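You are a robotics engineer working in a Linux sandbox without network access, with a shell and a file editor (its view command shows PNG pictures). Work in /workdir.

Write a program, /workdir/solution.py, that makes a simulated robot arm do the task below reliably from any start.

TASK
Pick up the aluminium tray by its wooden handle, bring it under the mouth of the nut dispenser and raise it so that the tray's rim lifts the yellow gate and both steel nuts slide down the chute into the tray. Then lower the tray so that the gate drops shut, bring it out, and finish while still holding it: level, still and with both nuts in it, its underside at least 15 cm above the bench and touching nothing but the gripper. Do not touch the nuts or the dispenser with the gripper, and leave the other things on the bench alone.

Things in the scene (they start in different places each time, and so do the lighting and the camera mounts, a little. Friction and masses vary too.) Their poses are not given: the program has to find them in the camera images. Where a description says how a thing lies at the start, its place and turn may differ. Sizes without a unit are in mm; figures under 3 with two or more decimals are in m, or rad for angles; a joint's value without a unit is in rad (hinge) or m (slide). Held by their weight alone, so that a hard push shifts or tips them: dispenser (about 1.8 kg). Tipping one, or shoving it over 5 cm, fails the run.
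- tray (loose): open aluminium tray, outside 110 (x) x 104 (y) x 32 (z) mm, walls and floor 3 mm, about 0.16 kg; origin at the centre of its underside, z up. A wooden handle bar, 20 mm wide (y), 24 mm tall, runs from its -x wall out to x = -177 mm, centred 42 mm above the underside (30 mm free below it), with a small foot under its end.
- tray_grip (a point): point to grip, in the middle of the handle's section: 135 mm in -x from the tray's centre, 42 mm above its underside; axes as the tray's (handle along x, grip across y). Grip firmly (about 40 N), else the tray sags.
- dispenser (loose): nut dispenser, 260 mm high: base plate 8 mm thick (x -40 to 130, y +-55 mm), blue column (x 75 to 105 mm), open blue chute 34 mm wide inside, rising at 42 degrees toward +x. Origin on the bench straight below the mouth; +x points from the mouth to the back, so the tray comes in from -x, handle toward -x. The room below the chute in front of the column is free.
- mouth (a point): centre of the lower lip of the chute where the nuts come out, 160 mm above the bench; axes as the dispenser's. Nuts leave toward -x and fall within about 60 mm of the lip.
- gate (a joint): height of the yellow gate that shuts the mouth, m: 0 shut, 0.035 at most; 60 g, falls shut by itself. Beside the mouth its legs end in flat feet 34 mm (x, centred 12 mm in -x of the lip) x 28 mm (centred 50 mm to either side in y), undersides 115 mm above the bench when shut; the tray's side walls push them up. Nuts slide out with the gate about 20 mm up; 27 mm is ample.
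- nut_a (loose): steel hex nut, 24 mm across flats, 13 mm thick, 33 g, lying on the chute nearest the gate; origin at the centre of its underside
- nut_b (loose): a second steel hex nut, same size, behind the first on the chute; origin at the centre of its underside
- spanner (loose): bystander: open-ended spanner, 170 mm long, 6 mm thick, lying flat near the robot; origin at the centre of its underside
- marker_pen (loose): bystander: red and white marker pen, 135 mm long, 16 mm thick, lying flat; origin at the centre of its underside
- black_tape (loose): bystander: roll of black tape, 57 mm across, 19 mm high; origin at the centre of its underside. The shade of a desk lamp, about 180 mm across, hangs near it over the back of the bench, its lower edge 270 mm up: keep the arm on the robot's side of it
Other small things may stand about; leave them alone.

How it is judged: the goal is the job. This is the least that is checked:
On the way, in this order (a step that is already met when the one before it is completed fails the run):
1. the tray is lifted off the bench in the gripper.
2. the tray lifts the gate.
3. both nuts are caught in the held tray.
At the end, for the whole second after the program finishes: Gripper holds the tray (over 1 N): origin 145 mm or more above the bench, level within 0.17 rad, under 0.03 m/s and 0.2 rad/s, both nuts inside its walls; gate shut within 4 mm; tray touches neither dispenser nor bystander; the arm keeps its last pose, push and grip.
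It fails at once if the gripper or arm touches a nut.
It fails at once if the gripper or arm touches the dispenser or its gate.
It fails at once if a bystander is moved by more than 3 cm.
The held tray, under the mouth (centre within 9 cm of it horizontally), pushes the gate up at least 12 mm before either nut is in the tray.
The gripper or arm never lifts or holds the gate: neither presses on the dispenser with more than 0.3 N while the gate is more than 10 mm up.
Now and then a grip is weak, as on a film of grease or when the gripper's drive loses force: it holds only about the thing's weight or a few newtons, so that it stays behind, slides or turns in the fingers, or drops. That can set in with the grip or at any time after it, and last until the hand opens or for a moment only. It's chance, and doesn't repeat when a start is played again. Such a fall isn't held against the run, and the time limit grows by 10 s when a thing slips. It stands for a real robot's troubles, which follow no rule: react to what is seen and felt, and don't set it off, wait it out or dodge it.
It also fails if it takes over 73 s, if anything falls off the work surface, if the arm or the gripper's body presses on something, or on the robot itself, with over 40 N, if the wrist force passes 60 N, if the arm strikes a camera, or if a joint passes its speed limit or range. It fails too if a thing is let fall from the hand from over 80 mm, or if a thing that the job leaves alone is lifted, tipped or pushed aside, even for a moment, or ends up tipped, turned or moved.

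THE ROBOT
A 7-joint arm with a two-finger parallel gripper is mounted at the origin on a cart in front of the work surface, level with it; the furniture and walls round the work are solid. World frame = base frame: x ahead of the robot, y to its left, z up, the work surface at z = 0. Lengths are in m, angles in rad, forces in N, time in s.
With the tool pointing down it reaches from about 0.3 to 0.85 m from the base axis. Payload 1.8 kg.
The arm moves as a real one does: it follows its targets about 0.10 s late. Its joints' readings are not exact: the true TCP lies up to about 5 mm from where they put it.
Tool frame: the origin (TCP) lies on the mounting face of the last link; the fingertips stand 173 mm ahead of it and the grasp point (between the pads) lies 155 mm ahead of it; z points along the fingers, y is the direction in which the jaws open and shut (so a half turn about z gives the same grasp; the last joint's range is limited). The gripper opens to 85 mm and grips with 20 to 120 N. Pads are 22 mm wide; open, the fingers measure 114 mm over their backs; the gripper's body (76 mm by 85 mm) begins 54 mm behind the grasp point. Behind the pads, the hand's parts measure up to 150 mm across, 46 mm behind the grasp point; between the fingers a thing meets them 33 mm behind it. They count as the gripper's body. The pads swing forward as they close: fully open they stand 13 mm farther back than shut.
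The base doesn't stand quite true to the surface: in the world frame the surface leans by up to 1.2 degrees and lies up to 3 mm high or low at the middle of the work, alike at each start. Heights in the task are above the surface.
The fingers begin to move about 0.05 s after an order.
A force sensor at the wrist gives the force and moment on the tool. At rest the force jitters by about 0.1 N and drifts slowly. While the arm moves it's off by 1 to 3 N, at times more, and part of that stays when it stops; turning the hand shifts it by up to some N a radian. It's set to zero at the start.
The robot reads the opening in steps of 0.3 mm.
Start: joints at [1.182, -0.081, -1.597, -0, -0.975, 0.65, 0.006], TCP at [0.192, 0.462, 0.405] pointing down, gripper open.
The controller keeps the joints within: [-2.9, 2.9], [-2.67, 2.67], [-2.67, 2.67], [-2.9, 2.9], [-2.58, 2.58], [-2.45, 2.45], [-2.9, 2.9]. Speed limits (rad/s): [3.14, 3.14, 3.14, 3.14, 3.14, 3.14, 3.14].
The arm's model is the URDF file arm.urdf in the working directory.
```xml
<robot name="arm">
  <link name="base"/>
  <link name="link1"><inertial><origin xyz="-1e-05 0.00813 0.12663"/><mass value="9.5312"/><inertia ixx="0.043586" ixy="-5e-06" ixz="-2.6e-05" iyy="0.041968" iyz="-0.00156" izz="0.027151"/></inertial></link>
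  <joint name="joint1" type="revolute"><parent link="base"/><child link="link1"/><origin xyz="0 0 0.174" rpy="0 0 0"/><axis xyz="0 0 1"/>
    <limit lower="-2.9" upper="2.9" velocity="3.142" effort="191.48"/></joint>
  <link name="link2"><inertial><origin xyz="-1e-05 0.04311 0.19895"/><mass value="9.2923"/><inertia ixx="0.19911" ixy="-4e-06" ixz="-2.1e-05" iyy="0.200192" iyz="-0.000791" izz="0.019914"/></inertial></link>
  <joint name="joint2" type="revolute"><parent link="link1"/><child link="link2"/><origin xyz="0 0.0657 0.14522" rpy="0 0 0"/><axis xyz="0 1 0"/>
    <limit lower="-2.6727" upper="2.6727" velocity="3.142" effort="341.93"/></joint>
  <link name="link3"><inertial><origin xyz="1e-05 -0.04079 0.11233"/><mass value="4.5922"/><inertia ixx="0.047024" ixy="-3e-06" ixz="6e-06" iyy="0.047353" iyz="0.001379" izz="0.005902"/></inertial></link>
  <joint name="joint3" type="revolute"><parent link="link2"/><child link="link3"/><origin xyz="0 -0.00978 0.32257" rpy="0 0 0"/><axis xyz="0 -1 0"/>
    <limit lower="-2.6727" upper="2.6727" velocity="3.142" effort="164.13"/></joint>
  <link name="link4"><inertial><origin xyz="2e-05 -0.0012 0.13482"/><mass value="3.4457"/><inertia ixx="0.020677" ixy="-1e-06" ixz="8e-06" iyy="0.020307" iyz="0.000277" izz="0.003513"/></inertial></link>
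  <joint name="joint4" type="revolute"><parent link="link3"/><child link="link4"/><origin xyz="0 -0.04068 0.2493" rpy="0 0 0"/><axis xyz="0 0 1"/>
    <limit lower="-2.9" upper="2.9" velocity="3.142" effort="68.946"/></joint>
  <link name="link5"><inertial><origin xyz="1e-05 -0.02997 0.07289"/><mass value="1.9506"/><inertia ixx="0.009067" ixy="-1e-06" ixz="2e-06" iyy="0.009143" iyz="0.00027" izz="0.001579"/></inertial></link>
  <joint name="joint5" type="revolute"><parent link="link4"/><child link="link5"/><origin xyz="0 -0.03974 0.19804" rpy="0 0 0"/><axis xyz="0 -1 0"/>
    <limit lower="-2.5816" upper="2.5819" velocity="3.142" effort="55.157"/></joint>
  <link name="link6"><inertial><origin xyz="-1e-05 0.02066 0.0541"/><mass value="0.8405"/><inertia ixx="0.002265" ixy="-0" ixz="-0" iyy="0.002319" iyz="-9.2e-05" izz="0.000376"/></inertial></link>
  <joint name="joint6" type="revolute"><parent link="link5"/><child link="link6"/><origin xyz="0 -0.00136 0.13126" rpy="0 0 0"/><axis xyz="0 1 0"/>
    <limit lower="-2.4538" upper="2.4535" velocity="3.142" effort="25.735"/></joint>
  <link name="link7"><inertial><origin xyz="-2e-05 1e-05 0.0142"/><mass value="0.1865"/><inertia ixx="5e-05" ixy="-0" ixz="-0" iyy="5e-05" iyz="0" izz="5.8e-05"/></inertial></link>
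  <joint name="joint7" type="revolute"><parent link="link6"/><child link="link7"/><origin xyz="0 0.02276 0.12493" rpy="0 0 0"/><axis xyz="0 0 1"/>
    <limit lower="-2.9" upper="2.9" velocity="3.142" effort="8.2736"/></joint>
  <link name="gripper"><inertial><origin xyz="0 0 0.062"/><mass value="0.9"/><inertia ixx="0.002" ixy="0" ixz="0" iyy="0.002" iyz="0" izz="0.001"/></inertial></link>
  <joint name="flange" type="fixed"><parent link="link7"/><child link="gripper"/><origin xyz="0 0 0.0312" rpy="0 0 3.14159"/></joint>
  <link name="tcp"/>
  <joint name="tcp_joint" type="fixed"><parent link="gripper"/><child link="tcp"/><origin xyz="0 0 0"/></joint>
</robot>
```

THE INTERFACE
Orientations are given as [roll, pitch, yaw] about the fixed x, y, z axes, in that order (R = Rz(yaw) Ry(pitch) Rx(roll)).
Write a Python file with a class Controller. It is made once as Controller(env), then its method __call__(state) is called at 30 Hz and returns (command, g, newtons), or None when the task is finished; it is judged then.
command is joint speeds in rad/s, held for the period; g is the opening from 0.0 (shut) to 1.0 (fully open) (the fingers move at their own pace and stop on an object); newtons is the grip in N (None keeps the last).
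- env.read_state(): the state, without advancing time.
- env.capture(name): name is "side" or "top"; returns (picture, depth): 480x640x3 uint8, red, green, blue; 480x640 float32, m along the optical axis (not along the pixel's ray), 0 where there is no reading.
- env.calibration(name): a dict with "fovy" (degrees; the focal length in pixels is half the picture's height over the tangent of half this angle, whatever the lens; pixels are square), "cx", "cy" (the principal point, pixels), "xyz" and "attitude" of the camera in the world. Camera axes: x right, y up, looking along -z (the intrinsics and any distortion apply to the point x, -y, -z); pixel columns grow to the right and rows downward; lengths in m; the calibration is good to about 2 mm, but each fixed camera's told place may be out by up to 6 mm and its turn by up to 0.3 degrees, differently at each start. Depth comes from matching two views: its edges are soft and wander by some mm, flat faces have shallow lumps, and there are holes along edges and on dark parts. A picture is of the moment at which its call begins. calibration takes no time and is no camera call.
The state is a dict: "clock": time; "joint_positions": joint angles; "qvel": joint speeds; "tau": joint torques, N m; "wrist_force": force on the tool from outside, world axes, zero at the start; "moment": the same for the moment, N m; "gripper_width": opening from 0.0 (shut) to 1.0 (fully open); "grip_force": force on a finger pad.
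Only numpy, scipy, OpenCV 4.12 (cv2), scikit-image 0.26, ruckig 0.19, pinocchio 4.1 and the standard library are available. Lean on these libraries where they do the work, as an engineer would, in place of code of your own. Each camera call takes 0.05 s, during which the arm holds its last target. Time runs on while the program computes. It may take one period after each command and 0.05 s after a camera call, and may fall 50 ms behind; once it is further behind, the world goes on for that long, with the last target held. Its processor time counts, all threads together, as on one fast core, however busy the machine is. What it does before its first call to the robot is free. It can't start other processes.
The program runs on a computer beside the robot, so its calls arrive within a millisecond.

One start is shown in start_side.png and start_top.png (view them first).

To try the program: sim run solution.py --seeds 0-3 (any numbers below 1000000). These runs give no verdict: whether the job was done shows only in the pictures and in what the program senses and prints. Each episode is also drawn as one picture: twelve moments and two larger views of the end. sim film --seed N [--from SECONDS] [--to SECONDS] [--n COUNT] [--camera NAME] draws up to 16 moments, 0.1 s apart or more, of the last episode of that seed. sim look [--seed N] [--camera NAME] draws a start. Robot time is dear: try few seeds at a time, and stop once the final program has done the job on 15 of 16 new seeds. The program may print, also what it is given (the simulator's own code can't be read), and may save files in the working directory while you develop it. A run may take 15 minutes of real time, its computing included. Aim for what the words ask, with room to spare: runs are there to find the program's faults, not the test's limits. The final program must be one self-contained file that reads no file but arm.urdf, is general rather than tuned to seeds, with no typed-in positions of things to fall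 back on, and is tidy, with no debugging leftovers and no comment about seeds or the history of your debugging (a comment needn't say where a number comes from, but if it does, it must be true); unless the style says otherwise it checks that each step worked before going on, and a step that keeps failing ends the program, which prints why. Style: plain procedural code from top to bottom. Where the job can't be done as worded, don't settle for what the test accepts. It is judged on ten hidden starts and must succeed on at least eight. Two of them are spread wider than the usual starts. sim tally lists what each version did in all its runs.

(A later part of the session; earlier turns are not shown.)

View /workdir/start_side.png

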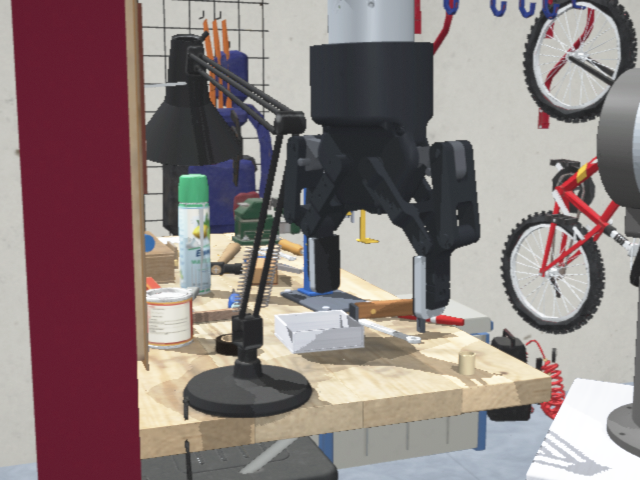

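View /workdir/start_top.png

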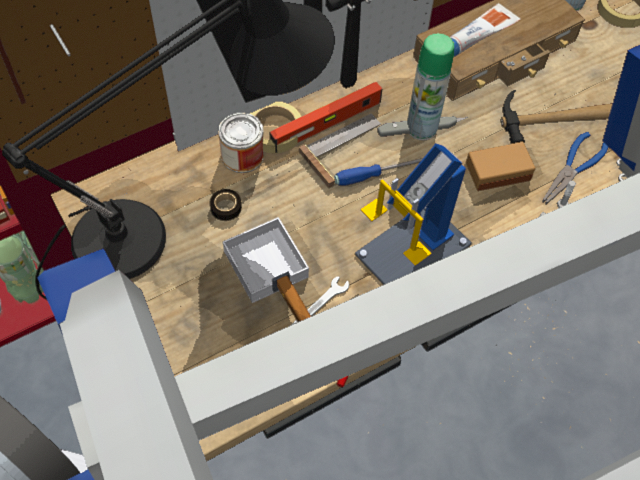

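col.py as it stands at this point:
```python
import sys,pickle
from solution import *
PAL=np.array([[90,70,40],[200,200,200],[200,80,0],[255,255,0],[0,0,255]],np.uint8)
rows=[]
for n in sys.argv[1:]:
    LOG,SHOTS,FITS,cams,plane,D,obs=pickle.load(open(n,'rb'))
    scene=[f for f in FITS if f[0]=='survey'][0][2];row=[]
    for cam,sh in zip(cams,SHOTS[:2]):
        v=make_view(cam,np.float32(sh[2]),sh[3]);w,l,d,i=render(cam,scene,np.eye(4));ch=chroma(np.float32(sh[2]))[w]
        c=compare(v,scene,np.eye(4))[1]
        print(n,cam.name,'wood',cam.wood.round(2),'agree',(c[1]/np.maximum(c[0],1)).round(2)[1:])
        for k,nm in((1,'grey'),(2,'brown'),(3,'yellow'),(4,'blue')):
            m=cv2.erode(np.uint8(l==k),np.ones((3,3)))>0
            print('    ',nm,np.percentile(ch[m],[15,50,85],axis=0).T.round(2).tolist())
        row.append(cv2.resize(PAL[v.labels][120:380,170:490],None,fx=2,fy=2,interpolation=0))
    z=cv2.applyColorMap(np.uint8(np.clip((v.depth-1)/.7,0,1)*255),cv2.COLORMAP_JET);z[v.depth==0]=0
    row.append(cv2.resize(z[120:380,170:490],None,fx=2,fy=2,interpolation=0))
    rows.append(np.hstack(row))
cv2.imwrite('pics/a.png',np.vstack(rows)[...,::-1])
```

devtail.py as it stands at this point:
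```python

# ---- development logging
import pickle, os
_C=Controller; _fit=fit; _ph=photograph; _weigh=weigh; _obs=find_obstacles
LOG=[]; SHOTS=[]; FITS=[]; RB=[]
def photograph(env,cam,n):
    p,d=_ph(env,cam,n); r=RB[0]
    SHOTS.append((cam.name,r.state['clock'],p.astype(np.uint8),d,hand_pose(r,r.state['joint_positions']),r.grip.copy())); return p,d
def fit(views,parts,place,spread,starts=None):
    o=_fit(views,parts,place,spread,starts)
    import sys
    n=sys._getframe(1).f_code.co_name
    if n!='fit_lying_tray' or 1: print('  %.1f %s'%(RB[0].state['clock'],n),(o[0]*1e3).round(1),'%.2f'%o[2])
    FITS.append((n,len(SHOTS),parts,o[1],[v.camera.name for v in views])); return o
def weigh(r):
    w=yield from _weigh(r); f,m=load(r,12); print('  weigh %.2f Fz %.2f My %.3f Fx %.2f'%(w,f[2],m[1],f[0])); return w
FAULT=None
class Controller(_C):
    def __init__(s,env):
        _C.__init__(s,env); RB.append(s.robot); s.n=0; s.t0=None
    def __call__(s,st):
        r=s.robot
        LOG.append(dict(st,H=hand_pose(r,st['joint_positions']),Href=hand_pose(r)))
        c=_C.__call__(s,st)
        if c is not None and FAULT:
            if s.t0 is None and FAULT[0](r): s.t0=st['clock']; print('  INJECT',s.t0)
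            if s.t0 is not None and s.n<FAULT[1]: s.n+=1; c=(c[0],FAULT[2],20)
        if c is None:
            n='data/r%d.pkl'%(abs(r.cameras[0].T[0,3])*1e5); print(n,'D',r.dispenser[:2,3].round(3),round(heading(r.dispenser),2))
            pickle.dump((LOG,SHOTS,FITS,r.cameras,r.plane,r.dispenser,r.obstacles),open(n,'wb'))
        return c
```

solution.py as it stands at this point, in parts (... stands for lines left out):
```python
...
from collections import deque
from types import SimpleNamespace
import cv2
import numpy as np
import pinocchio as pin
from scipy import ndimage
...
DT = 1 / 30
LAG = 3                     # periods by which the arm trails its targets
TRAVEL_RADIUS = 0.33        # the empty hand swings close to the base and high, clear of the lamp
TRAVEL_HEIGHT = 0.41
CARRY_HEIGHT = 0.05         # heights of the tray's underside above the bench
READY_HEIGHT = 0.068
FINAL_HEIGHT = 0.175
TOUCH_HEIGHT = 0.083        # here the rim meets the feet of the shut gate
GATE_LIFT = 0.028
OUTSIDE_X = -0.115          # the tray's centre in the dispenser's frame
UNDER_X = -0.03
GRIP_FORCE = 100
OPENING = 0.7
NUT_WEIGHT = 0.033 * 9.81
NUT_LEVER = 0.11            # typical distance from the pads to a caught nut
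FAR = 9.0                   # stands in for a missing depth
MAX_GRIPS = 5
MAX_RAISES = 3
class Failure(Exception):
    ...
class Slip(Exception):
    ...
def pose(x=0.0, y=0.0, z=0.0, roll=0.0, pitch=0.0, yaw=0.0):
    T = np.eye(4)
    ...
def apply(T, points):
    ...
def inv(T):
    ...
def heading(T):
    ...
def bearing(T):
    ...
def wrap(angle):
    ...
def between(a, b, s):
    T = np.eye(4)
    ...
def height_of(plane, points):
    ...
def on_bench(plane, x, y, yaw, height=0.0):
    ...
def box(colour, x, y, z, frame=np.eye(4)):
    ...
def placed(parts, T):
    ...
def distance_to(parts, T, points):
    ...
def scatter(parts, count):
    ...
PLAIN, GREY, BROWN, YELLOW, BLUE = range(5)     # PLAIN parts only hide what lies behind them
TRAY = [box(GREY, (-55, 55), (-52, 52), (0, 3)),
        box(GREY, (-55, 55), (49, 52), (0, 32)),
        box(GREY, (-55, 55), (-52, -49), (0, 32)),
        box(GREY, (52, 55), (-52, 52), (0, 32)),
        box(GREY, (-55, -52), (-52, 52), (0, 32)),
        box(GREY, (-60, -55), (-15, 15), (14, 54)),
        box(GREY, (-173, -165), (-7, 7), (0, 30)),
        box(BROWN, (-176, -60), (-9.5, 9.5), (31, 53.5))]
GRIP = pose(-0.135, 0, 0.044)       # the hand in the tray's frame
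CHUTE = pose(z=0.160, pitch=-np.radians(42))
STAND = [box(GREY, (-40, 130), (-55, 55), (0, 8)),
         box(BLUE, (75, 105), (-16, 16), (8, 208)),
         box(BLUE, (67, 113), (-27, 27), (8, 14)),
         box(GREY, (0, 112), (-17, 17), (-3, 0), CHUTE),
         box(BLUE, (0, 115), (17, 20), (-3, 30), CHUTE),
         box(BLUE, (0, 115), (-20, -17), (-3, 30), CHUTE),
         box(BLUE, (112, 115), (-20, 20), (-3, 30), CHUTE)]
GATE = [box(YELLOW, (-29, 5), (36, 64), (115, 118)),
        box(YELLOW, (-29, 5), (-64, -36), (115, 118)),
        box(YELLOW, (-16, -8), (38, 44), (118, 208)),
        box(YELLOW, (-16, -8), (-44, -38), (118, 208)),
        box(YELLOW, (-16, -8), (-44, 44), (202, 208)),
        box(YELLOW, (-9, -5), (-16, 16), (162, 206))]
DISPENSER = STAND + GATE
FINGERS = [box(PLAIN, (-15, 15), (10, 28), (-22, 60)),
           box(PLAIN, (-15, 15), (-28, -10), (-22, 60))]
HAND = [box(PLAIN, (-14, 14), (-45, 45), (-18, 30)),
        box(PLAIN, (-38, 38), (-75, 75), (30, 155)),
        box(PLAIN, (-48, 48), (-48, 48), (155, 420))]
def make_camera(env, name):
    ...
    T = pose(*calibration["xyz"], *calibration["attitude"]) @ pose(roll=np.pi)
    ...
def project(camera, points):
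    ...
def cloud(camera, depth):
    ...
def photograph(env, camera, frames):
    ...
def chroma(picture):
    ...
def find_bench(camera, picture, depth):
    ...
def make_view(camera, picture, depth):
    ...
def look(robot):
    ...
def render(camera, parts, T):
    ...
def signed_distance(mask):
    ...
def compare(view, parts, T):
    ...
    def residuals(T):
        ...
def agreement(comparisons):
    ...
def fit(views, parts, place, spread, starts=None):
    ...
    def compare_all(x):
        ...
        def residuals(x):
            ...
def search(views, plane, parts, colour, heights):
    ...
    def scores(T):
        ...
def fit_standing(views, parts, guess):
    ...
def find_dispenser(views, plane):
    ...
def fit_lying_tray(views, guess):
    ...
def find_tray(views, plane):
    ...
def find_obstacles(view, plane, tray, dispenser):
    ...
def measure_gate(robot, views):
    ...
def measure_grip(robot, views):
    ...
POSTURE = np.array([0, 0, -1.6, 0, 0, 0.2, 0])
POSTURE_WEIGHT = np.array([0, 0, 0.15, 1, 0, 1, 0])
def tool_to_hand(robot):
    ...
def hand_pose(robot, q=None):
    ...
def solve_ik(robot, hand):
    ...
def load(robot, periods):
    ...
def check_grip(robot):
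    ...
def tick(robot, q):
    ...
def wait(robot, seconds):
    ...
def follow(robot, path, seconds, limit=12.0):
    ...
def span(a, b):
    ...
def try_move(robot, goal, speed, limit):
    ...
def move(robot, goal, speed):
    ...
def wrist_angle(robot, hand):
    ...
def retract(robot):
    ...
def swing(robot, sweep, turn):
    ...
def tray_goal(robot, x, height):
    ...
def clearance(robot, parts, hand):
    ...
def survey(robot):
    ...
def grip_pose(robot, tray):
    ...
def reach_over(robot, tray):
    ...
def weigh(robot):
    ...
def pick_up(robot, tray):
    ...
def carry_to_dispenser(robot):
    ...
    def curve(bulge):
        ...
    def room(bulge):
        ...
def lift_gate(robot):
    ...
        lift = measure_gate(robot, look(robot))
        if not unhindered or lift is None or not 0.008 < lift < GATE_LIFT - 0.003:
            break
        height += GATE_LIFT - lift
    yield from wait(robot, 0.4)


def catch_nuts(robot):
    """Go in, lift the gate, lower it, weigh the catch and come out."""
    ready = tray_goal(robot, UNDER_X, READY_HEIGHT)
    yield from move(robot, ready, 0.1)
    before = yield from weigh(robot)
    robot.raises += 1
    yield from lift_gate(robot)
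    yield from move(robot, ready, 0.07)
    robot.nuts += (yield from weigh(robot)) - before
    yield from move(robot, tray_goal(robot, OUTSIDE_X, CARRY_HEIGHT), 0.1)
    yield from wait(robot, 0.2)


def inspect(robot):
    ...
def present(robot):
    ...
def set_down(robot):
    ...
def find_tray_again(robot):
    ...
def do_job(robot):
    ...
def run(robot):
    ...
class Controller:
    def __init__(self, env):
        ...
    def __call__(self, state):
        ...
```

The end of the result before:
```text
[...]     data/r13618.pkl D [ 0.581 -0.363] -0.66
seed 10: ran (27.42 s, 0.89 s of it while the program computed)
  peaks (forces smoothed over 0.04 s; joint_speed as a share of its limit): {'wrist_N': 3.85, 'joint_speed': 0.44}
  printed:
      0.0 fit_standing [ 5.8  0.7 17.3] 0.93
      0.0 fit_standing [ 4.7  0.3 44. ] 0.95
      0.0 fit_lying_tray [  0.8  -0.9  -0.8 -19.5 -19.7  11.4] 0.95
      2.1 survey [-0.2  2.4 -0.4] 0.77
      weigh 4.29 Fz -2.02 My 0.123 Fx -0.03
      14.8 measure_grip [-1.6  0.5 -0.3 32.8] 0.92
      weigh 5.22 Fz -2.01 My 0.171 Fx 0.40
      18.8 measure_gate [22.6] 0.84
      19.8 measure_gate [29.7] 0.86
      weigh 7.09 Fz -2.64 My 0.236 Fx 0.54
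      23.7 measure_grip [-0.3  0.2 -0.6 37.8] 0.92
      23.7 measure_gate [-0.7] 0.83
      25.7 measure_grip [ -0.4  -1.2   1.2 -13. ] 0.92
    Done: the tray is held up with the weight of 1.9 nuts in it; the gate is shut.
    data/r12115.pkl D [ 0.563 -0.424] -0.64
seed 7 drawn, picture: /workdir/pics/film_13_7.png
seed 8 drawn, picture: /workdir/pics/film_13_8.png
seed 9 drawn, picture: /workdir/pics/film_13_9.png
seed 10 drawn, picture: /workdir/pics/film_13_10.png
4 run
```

```bash
cd /workdir; sim film --seed 8 --from 16.0 --to 17.5 --n 16 --camera side; python - <<'E'
import pickle,numpy as np
L=pickle.load(open('data/r13491.pkl','rb'))[0]
for l in L:
    if 15.9<l['clock']<17.4: R=l['H'][:3,:3];print('%.2f z %.4f'%(l['clock'],l['H'][2,3]),(R.T@l['wrist_force']).round(1),(R.T@l['moment']).round(2),round(l['grip_force'],1))
E
ls -t pics | head -2
```

```text
picture: /workdir/pics/part_0_8.png
15.93 z 0.1132 [-1.2  1.7 -1.6] [-0.01  0.1  -0.02] 97.7
15.96 z 0.1134 [-1.3  1.5 -1.7] [-0.01  0.12 -0.01] 97.7
15.99 z 0.1136 [-1.4  1.7 -2.1] [-0.01  0.12 -0.01] 97.7
16.02 z 0.1138 [-1.3  1.6 -1.8] [-0.01  0.12 -0.02] 97.7
16.06 z 0.1142 [-1.4  1.6 -1.7] [-0.01  0.11 -0.01] 97.7
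16.09 z 0.1146 [-1.7  1.5 -2. ] [-0.01  0.12 -0.01] 97.7
16.12 z 0.1151 [-1.6  1.9 -1.7] [-0.01  0.11 -0.  ] 97.7
16.16 z 0.1158 [-0.7  1.9 -2.4] [-0.    0.07 -0.02] 97.7
16.19 z 0.1169 [-0.6  2.2 -2.7] [-0.01  0.09 -0.01] 97.7
16.23 z 0.1184 [-1.2  1.4 -1.9] [-0.01  0.12 -0.01] 97.7
16.26 z 0.1203 [-1.9  2.  -1.5] [-0.01  0.15 -0.  ] 97.7
16.29 z 0.1223 [-2.   1.5 -2.1] [-0.01  0.13 -0.01] 97.7
16.32 z 0.1244 [-0.8  1.3 -1.3] [-0.01  0.12 -0.01] 97.7
16.36 z 0.1267 [-0.8  2.1 -1.5] [-0.01  0.11 -0.01] 97.7
16.39 z 0.1288 [-1.3  1.6 -1.9] [-0.01  0.11 -0.02] 97.7
16.43 z 0.1309 [-1.9  1.7 -2.6] [-0.01  0.11 -0.02] 97.7
16.46 z 0.1329 [-1.9  2.5 -2.9] [ 0.03  0.18 -0.01] 97.6
16.49 z 0.1347 [-1.9  2.3 -2.9] [ 0.04  0.2  -0.  ] 97.6
16.52 z 0.1365 [-1.7  2.  -2.8] [0.07 0.22 0.01] 97.7
16.56 z 0.1383 [-1.3  0.9 -2.7] [0.06 0.22 0.01] 97.7
16.59 z 0.1401 [-1.1  1.  -2. ] [0.07 0.23 0.01] 97.7
16.62 z 0.1419 [-1.6  1.4 -2.5] [ 0.05  0.22 -0.01] 97.7
16.66 z 0.1436 [-1.8  1.8 -2.8] [0.05 0.23 0.  ] 97.7
16.69 z 0.1453 [-1.5  1.5 -2.4] [ 0.04  0.29 -0.02] 98.1
16.73 z 0.1469 [-1.5  2.  -1.2] [-0.01  0.13 -0.01] 98.4
16.76 z 0.1483 [-1.6  2.  -1.7] [-0.03  0.2  -0.02] 98.9
16.79 z 0.1495 [-2.4  2.1 -2.9] [-0.04  0.46 -0.  ] 99.2
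16.82 z 0.1503 [-1.8  1.7 -2.9] [-0.04  0.33 -0.01] 99.3
16.86 z 0.1514 [-1.9  1.6 -3.1] [-0.05  0.33 -0.01] 99.3
16.89 z 0.1524 [-1.4  2.2 -3.4] [-0.04  0.41 -0.01] 99.5
16.93 z 0.1533 [-1.8  2.2 -2. ] [-0.04  0.28 -0.01] 99.6
16.96 z 0.1541 [-1.1  2.1 -3.1] [-0.06  0.38 -0.03] 99.2
16.99 z 0.1547 [-1.4  1.8 -2.8] [-0.03  0.28 -0.01] 99.4
17.02 z 0.1551 [-1.5  1.4 -2.5] [-0.06  0.31 -0.01] 99.4
17.06 z 0.1555 [-1.6  1.9 -2.4] [-0.06  0.3  -0.01] 99.4
17.09 z 0.1557 [-1.8  1.7 -2.4] [-0.06  0.3  -0.02] 99.4
17.12 z 0.1558 [-1.6  2.1 -2.8] [-0.06  0.28 -0.02] 99.4
17.16 z 0.1558 [-1.6  1.9 -2.6] [-0.06  0.28 -0.02] 99.4
17.19 z 0.1558 [-1.5  1.7 -2.8] [-0.06  0.27 -0.03] 99.4
17.23 z 0.1557 [-1.4  1.8 -2.8] [-0.05  0.26 -0.02] 99.4
17.26 z 0.1558 [-1.6  2.  -3. ] [-0.06  0.26 -0.02] 99.4
17.29 z 0.1558 [-1.1  1.6 -2.9] [-0.06  0.26 -0.02] 99.4
17.32 z 0.1558 [-1.3  1.7 -2.9] [-0.05  0.25 -0.02] 99.4
17.36 z 0.1558 [-1.3  1.8 -3. ] [-0.06  0.26 -0.02] 99.4
17.39 z 0.1559 [-1.3  1.6 -3. ] [-0.05  0.27 -0.02] 99.4
part_0_8.png
film_13_10.png
```

View /workdir/pics/part_0_8.png

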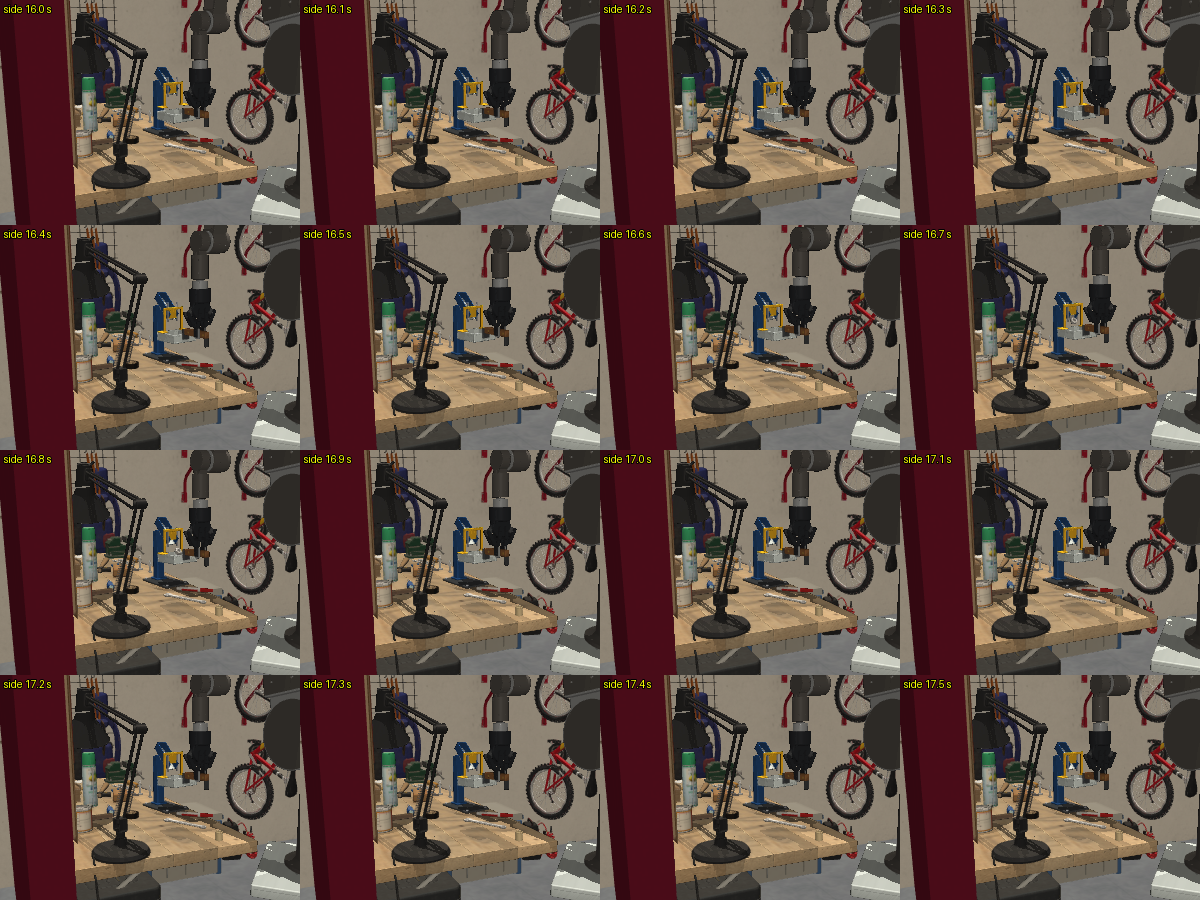

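```bash
cd /workdir; cat solution.py devtail.py > dev.py; cat >> dev.py <<'E'
def lift_gate(robot):
    for h in np.arange(0.002,0.031,0.002):
        yield from try_move(robot, tray_goal(robot, UNDER_X, TOUCH_HEIGHT+h), 0.04, 8.0)
        yield from wait(robot, 0.4)
        print('cmd',round(h*1e3),'My %.3f'%load(robot,6)[1][1]); measure_gate(robot, look(robot))
E
sim run dev.py --seeds 8 | tee o.txt; python - <<'E'
import pickle,re,cv2,numpy as np
n=re.search(r'data/r\d+.pkl',open('o.txt').read())[0]
L,S,F,cams,pl,D,o=pickle.load(open(n,'rb'))
from solution import *
c=project(cams[1],apply(D,np.array([0,0,.16])))[0].astype(int)
T=[cv2.resize(s[2][c[1]-55:c[1]+55,c[0]-50:c[0]+60],None,fx=3.2,fy=3.2,interpolation=cv2.INTER_CUBIC) for s in S if s[0]=='side'][2:17]
cv2.imwrite('pics/a.png',np.vstack([np.hstack(T[i:i+5]) for i in(0,5,10)])[...,::-1])
E
```

View /workdir/pics/a.png

```text
seed 8: stopped at 36.79 s: the program stopped with an error, or used up its computing time (36.79 s, 0.86 s of it while the program computed)
  peaks (forces smoothed over 0.04 s; joint_speed as a share of its limit): {'wrist_N': 4.55, 'joint_speed': 0.44}
  printed:
    Traceback (most recent call last):
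      File "/workdir/dev.py", line 844, in __call__
        pickle.dump((LOG,SHOTS,FITS,r.cameras,r.plane,r.dispenser,r.obstacles),open(n,'wb'))
        ~~~~~~~~~~~^^^^^^^^^^^^^^^^^^^^^^^^^^^^^^^^^^^^^^^^^^^^^^^^^^^^^^^^^^^^^^^^^^^^^^^^^
    OSError: [Errno 27] File too large
      0.0 fit_standing [-0.4  0.1 68.8] 0.91
      0.0 fit_standing [ 6.6  1.6 12.3] 0.96
      0.0 fit_lying_tray [ 0.6 -0.8 -2.  -4.   4.  -4. ] 0.96
      2.1 survey [-4.2 -0.6  0.8] 0.86
      weigh 4.04 Fz -1.77 My 0.122 Fx -0.01
      13.5 measure_grip [ 3.7 -4.1  0.2 -7.7] 0.88
      weigh 3.76 Fz -1.75 My 0.109 Fx -0.86
    cmd 2 My 0.110
      16.9 measure_gate [-1.] 0.79
    cmd 4 My 0.245
      17.9 measure_gate [-0.4] 0.79
    cmd 6 My 0.170
      18.9 measure_gate [2.] 0.79
    cmd 8 My 0.243
      19.9 measure_gate [3.7] 0.80
    cmd 10 My 0.154
      20.9 measure_gate [6.7] 0.80
    cmd 12 My 0.248
      21.9 measure_gate [7.3] 0.80
    cmd 14 My 0.270
      22.9 measure_gate [5.4] 0.80
    cmd 16 My 0.283
      23.9 measure_gate [6.9] 0.79
    cmd 18 My 0.279
      24.9 measure_gate [8.9] 0.80
    cmd 20 My 0.280
      25.9 measure_gate [11.] 0.80
    cmd 22 My 0.281
      26.9 measure_gate [12.9] 0.81
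    cmd 24 My 0.281
      27.9 measure_gate [15.8] 0.81
    cmd 26 My 0.282
      28.9 measure_gate [17.2] 0.82
    cmd 28 My 0.278
      29.9 measure_gate [19.7] 0.83
    cmd 30 My 0.282
      30.9 measure_gate [21.] 0.83
      weigh 6.06 Fz -2.35 My 0.198 Fx -0.75
      34.3 measure_grip [-1.   1.  -0.4 39.9] 0.88
      34.3 measure_gate [-1.1] 0.80
      36.3 measure_grip [ 0.7 -0.1 -0.4  9. ] 0.91
    Done: the tray is held up with the weight of 2.3 nuts in it; the gate is shut.
    data/r13491.pkl D [ 0.544 -0.416] -0.59
seed 8 drawn, picture: /workdir/pics/film_14_8.png
1 run
Traceback (most recent call last):
  File "<stdin>", line 3, in <module>
_pickle.UnpicklingError: pickle data was truncated
```

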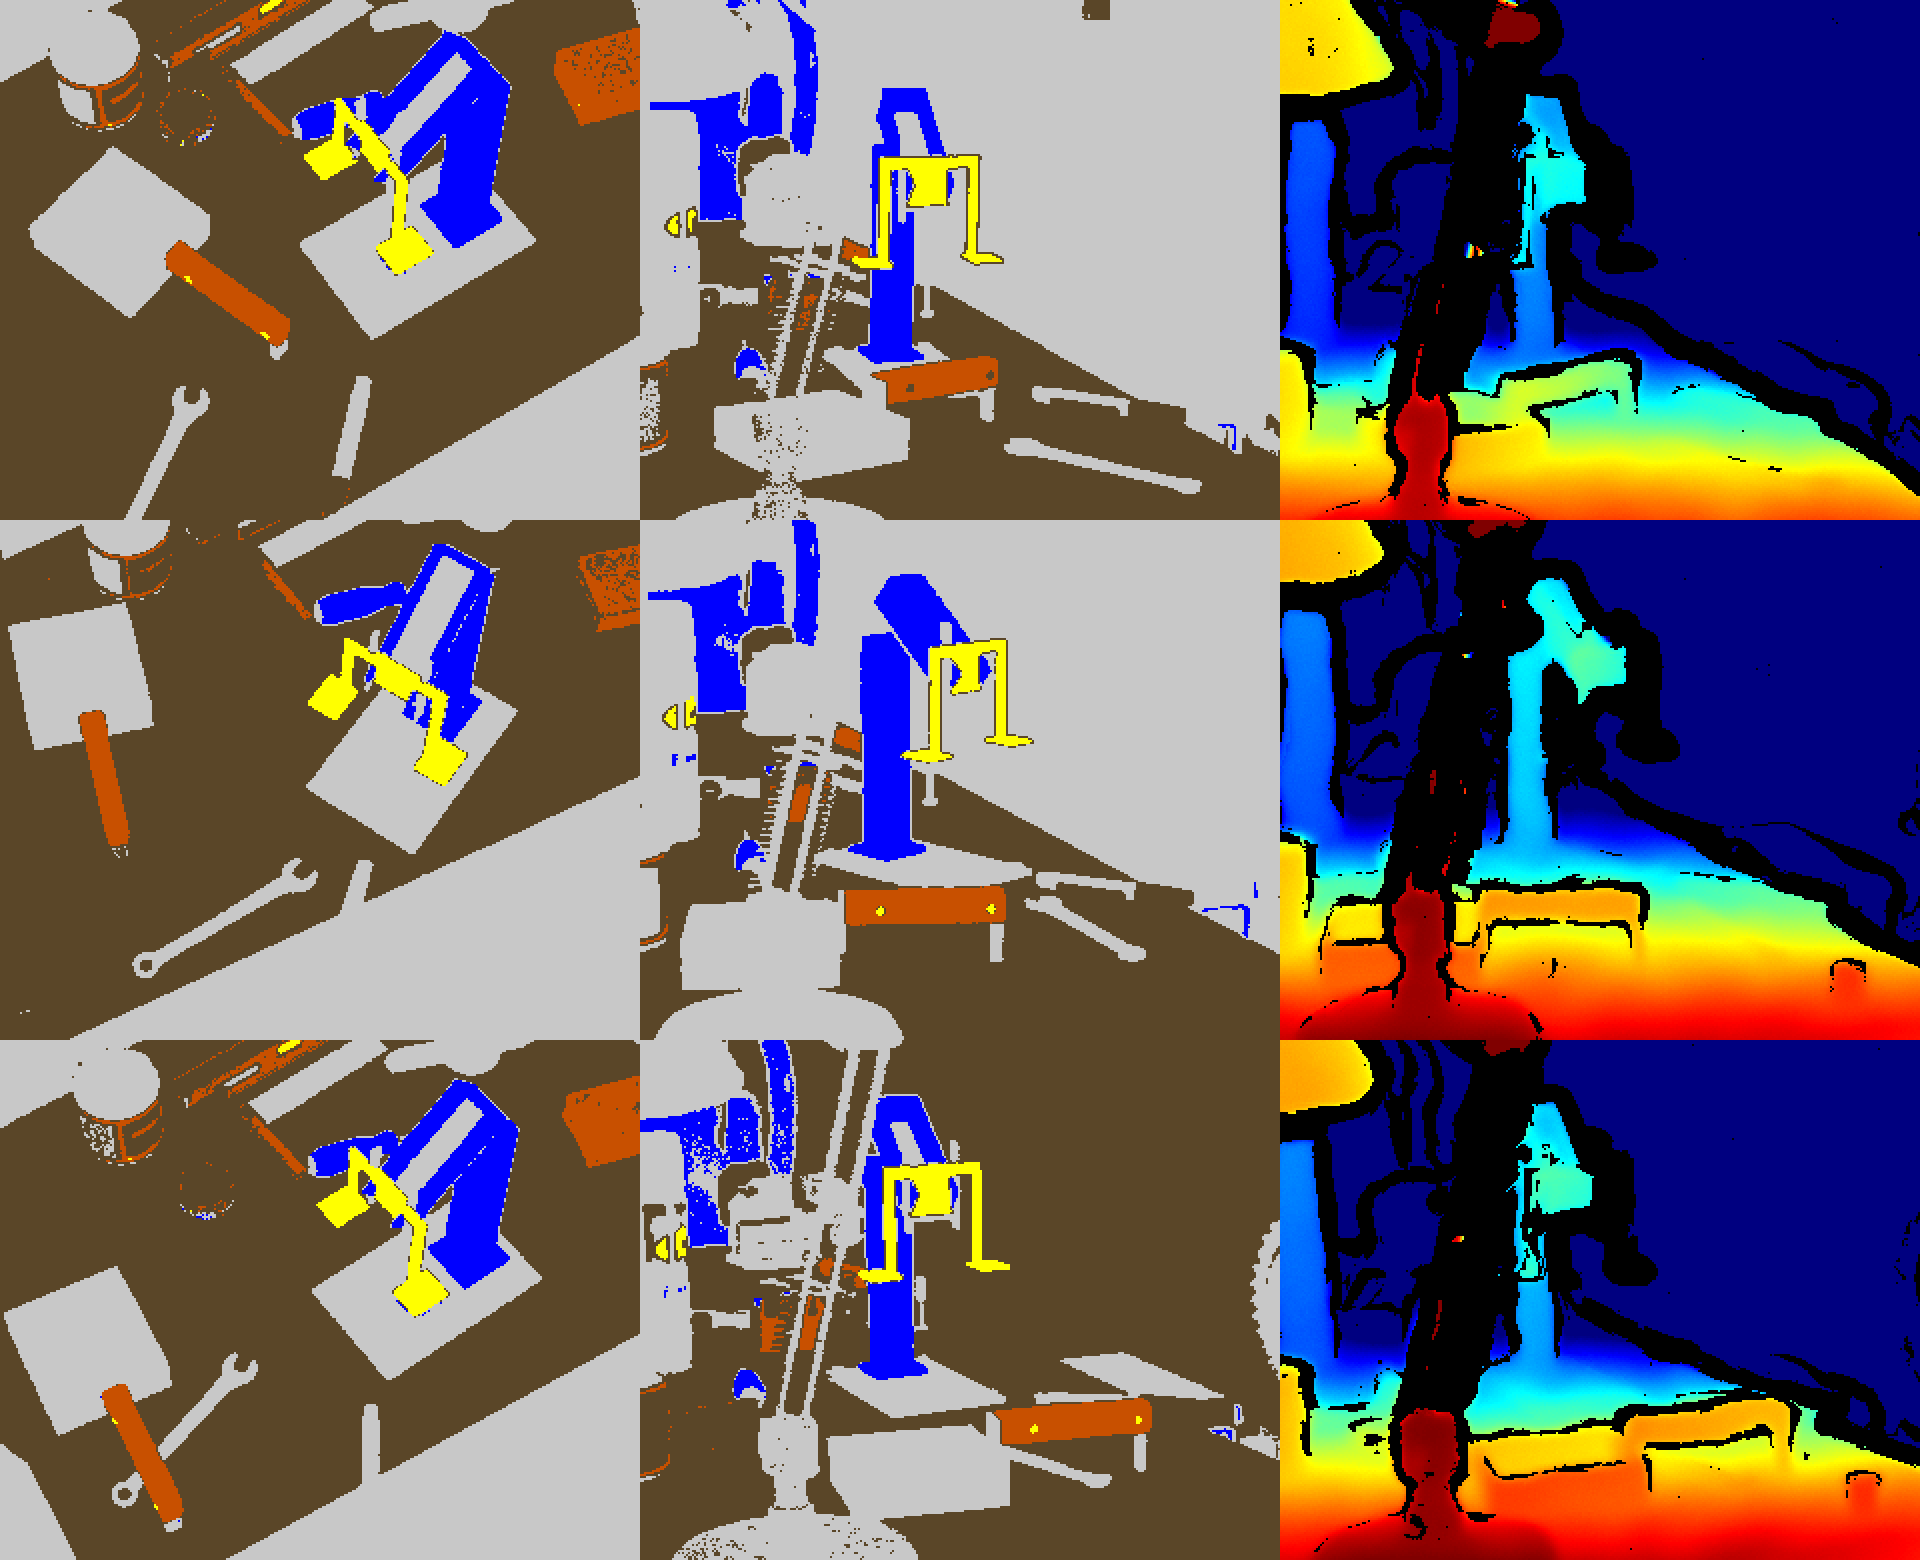

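```bash
cd /workdir; python - <<'E'
s=open('solution.py').read()
def rep(a,b):
    global s
    assert s.count(a)==1,a
    s=s.replace(a,b)
def sect(a,b,t):
    global s
    i=s.index(a);j=s.index(b,i);s=s[:i]+t+s[j:]
rep("GATE_LIFT = 0.028","GATE_LIFT = 0.029")
sect("def lift_gate","def catch_nuts",'''def lift_gate(robot):
    """Raise the tray until the gate is seen to be well open, and let the nuts run out.

    The nuts start to slide early, so the stroke is brisk: the gate is wide open
    before they land. Their impact tips the tray a little, which is made up for.
    """
    height = TOUCH_HEIGHT + GATE_LIFT
    for _ in range(3):
        unhindered = yield from try_move(robot, tray_goal(robot, UNDER_X, height), 0.25, 8.0)
        yield from wait(robot, 0.5)
        lift = measure_gate(robot, look(robot))
        if not unhindered or lift is None or not 0.008 < lift < 0.024:
            return
        height += GATE_LIFT - 0.002 - lift


''')
open('solution.py','w').write(s)
d=open('devtail.py').read()
d=d.replace("p.astype(np.uint8),d,","p.astype(np.uint8),d.astype(np.float16),").replace("SHOTS,FITS,r.cameras","SHOTS[:36],[f for f in FITS if f[1]<=36],r.cameras")
open('devtail.py','w').write(d)
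E
cat > inj.sh <<'E'
cat solution.py devtail.py > dev_$1.py; echo "FAULT=$3" >> dev_$1.py; sim run dev_$1.py --seeds $2 > o_$1.txt; cat o_$1.txt
E
bash inj.sh a 12 "(lambda r:r.carrying and heading(hand_pose(r))<0.2,8,0.238)"
bash inj.sh b 13 "(lambda r:r.raises==1 and hand_pose(r)[2,3]>0.2,8,0.238)"
bash inj.sh c 11 "(lambda r:r.raises==1 and hand_pose(r)[2,3]>0.15,20,0.3)"
```

```text
seed 12: stopped at 12.51 s: the force at the wrist passed 60 N (12.51 s, 0.51 s of it while the program computed)
  peaks (forces smoothed over 0.04 s; joint_speed as a share of its limit): {'wrist_N': 60.23, 'joint_speed': 0.45}
  printed:
      0.0 fit_standing [ 2.1 -0.5  2.7] 0.91
      0.0 fit_standing [ -2.3  -4.1 -43.9] 0.96
      0.0 fit_lying_tray [ -0.   -0.3   0.2 -10.4  -2.9   0.5] 0.96
      2.1 survey [2.3 0.3 0.9] 0.89
      weigh 3.78 Fz -1.64 My 0.115 Fx 0.06
      INJECT 11.5417
    Grip 1 failed at 11.6 s: the grip has lost its force.
seed 12 drawn, picture: /workdir/pics/film_15_12.png
1 run
seed 13: ran (60.41 s, 1.81 s of it while the program computed)
  peaks (forces smoothed over 0.04 s; joint_speed as a share of its limit): {'wrist_N': 7.11, 'joint_speed': 0.43}
  printed:
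      0.0 fit_standing [-0.5 -2.3 73. ] 0.93
      0.0 fit_standing [-1.   1.6 30.1] 0.93
      0.0 fit_lying_tray [  0.2  -0.7  -0.6 -27.2   0.   -3.8] 0.94
      2.1 survey [-7.5 -4.2 -0.1] 0.89
      weigh -0.05 Fz -0.12 My -0.008 Fx -0.04
    Grip 1 failed at 10.7 s: the tray did not come up with the hand.
      11.5 fit_standing [-0.8 -1.1 -9. ] 0.92
      11.5 fit_lying_tray [-0.2 -0.1 -0.5 15.6 -0.3 -5. ] 0.93
      weigh 3.60 Fz -1.57 My 0.109 Fx -0.21
      18.9 measure_grip [-0.8  2.9  1.7 17.2] 0.92
      weigh 4.09 Fz -1.68 My 0.129 Fx 0.48
      22.3 measure_gate [26.3] 0.85
      weigh 6.12 Fz -2.33 My 0.201 Fx 0.36
      25.7 measure_grip [-0.4 -1.  -1.1 19.5] 0.92
      25.7 measure_gate [-0.4] 0.84
      INJECT 26.9667
    Grip 2 failed at 27.0 s: the grip has lost its force.
      30.4 fit_standing [11.  -7.4 13. ] 0.27
      30.4 fit_lying_tray [ -3.4   0.2   9.4 -23.4 -45.3  -4.7] 0.31
      34.6 fit_standing [  3.1  -7.8 -65.1] 0.88
      34.6 fit_lying_tray [  -1.9   -6.5   11.3 -127.9  -46.4    6.9] 0.94
      34.6 fit_standing [-0.1  0.  -1.7] 0.90
      weigh 4.79 Fz -2.18 My 0.141 Fx 0.16
      43.3 measure_grip [ 1.9  2.  -0.6 11.5] 0.92
    Lifting the gate again: the tray holds the weight of only 1.2 nuts.
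      weigh 5.06 Fz -2.11 My 0.158 Fx 0.08
      46.6 measure_gate [30.6] 0.82
      weigh 5.02 Fz -1.97 My 0.162 Fx 0.09
      50.0 measure_grip [ 1.8  0.5 -0.8 -2. ] 0.92
    Lifting the gate again: the tray holds the weight of only 1.2 nuts.
      weigh 4.97 Fz -2.12 My 0.153 Fx -0.07
      53.3 measure_gate [30.9] 0.80
      weigh 4.99 Fz -2.09 My 0.155 Fx -0.09
      56.7 measure_grip [ 0.1 -0.3  0.3  3.6] 0.92
      58.6 measure_grip [ 4.7 -0.3  0.8 -4.1] 0.91
    Stopped: after lifting the gate 3 times, the tray holds the weight of only 1.2 nuts.
    data/r11005.pkl D [ 0.577 -0.375] -0.58
seed 13 drawn, picture: /workdir/pics/film_16_13.png
1 run
seed 11: stopped at 18.37 s: the force at the wrist passed 60 N (18.37 s, 0.51 s of it while the program computed)
  peaks (forces smoothed over 0.04 s; joint_speed as a share of its limit): {'wrist_N': 60.2, 'joint_speed': 0.44}
  printed:
      0.0 fit_standing [  2.5   4.3 -95.4] 0.92
      0.0 fit_standing [ -1.3  -1.4 -42.6] 0.92
      0.0 fit_lying_tray [-0.2  0.  -0.1 11.4  7.7 -5.2] 0.92
      2.1 survey [21.3 -0.5 -0.1] 0.82
      weigh 3.40 Fz -1.32 My 0.111 Fx 0.19
      13.9 measure_grip [ -4.3 -11.8  -0.1   4.5] 0.88
      weigh 3.24 Fz -1.26 My 0.105 Fx -1.03
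      INJECT 16.6083
    Grip 1 failed at 16.7 s: the grip has lost its force.
seed 11 drawn, picture: /workdir/pics/film_17_11.png
1 run
```

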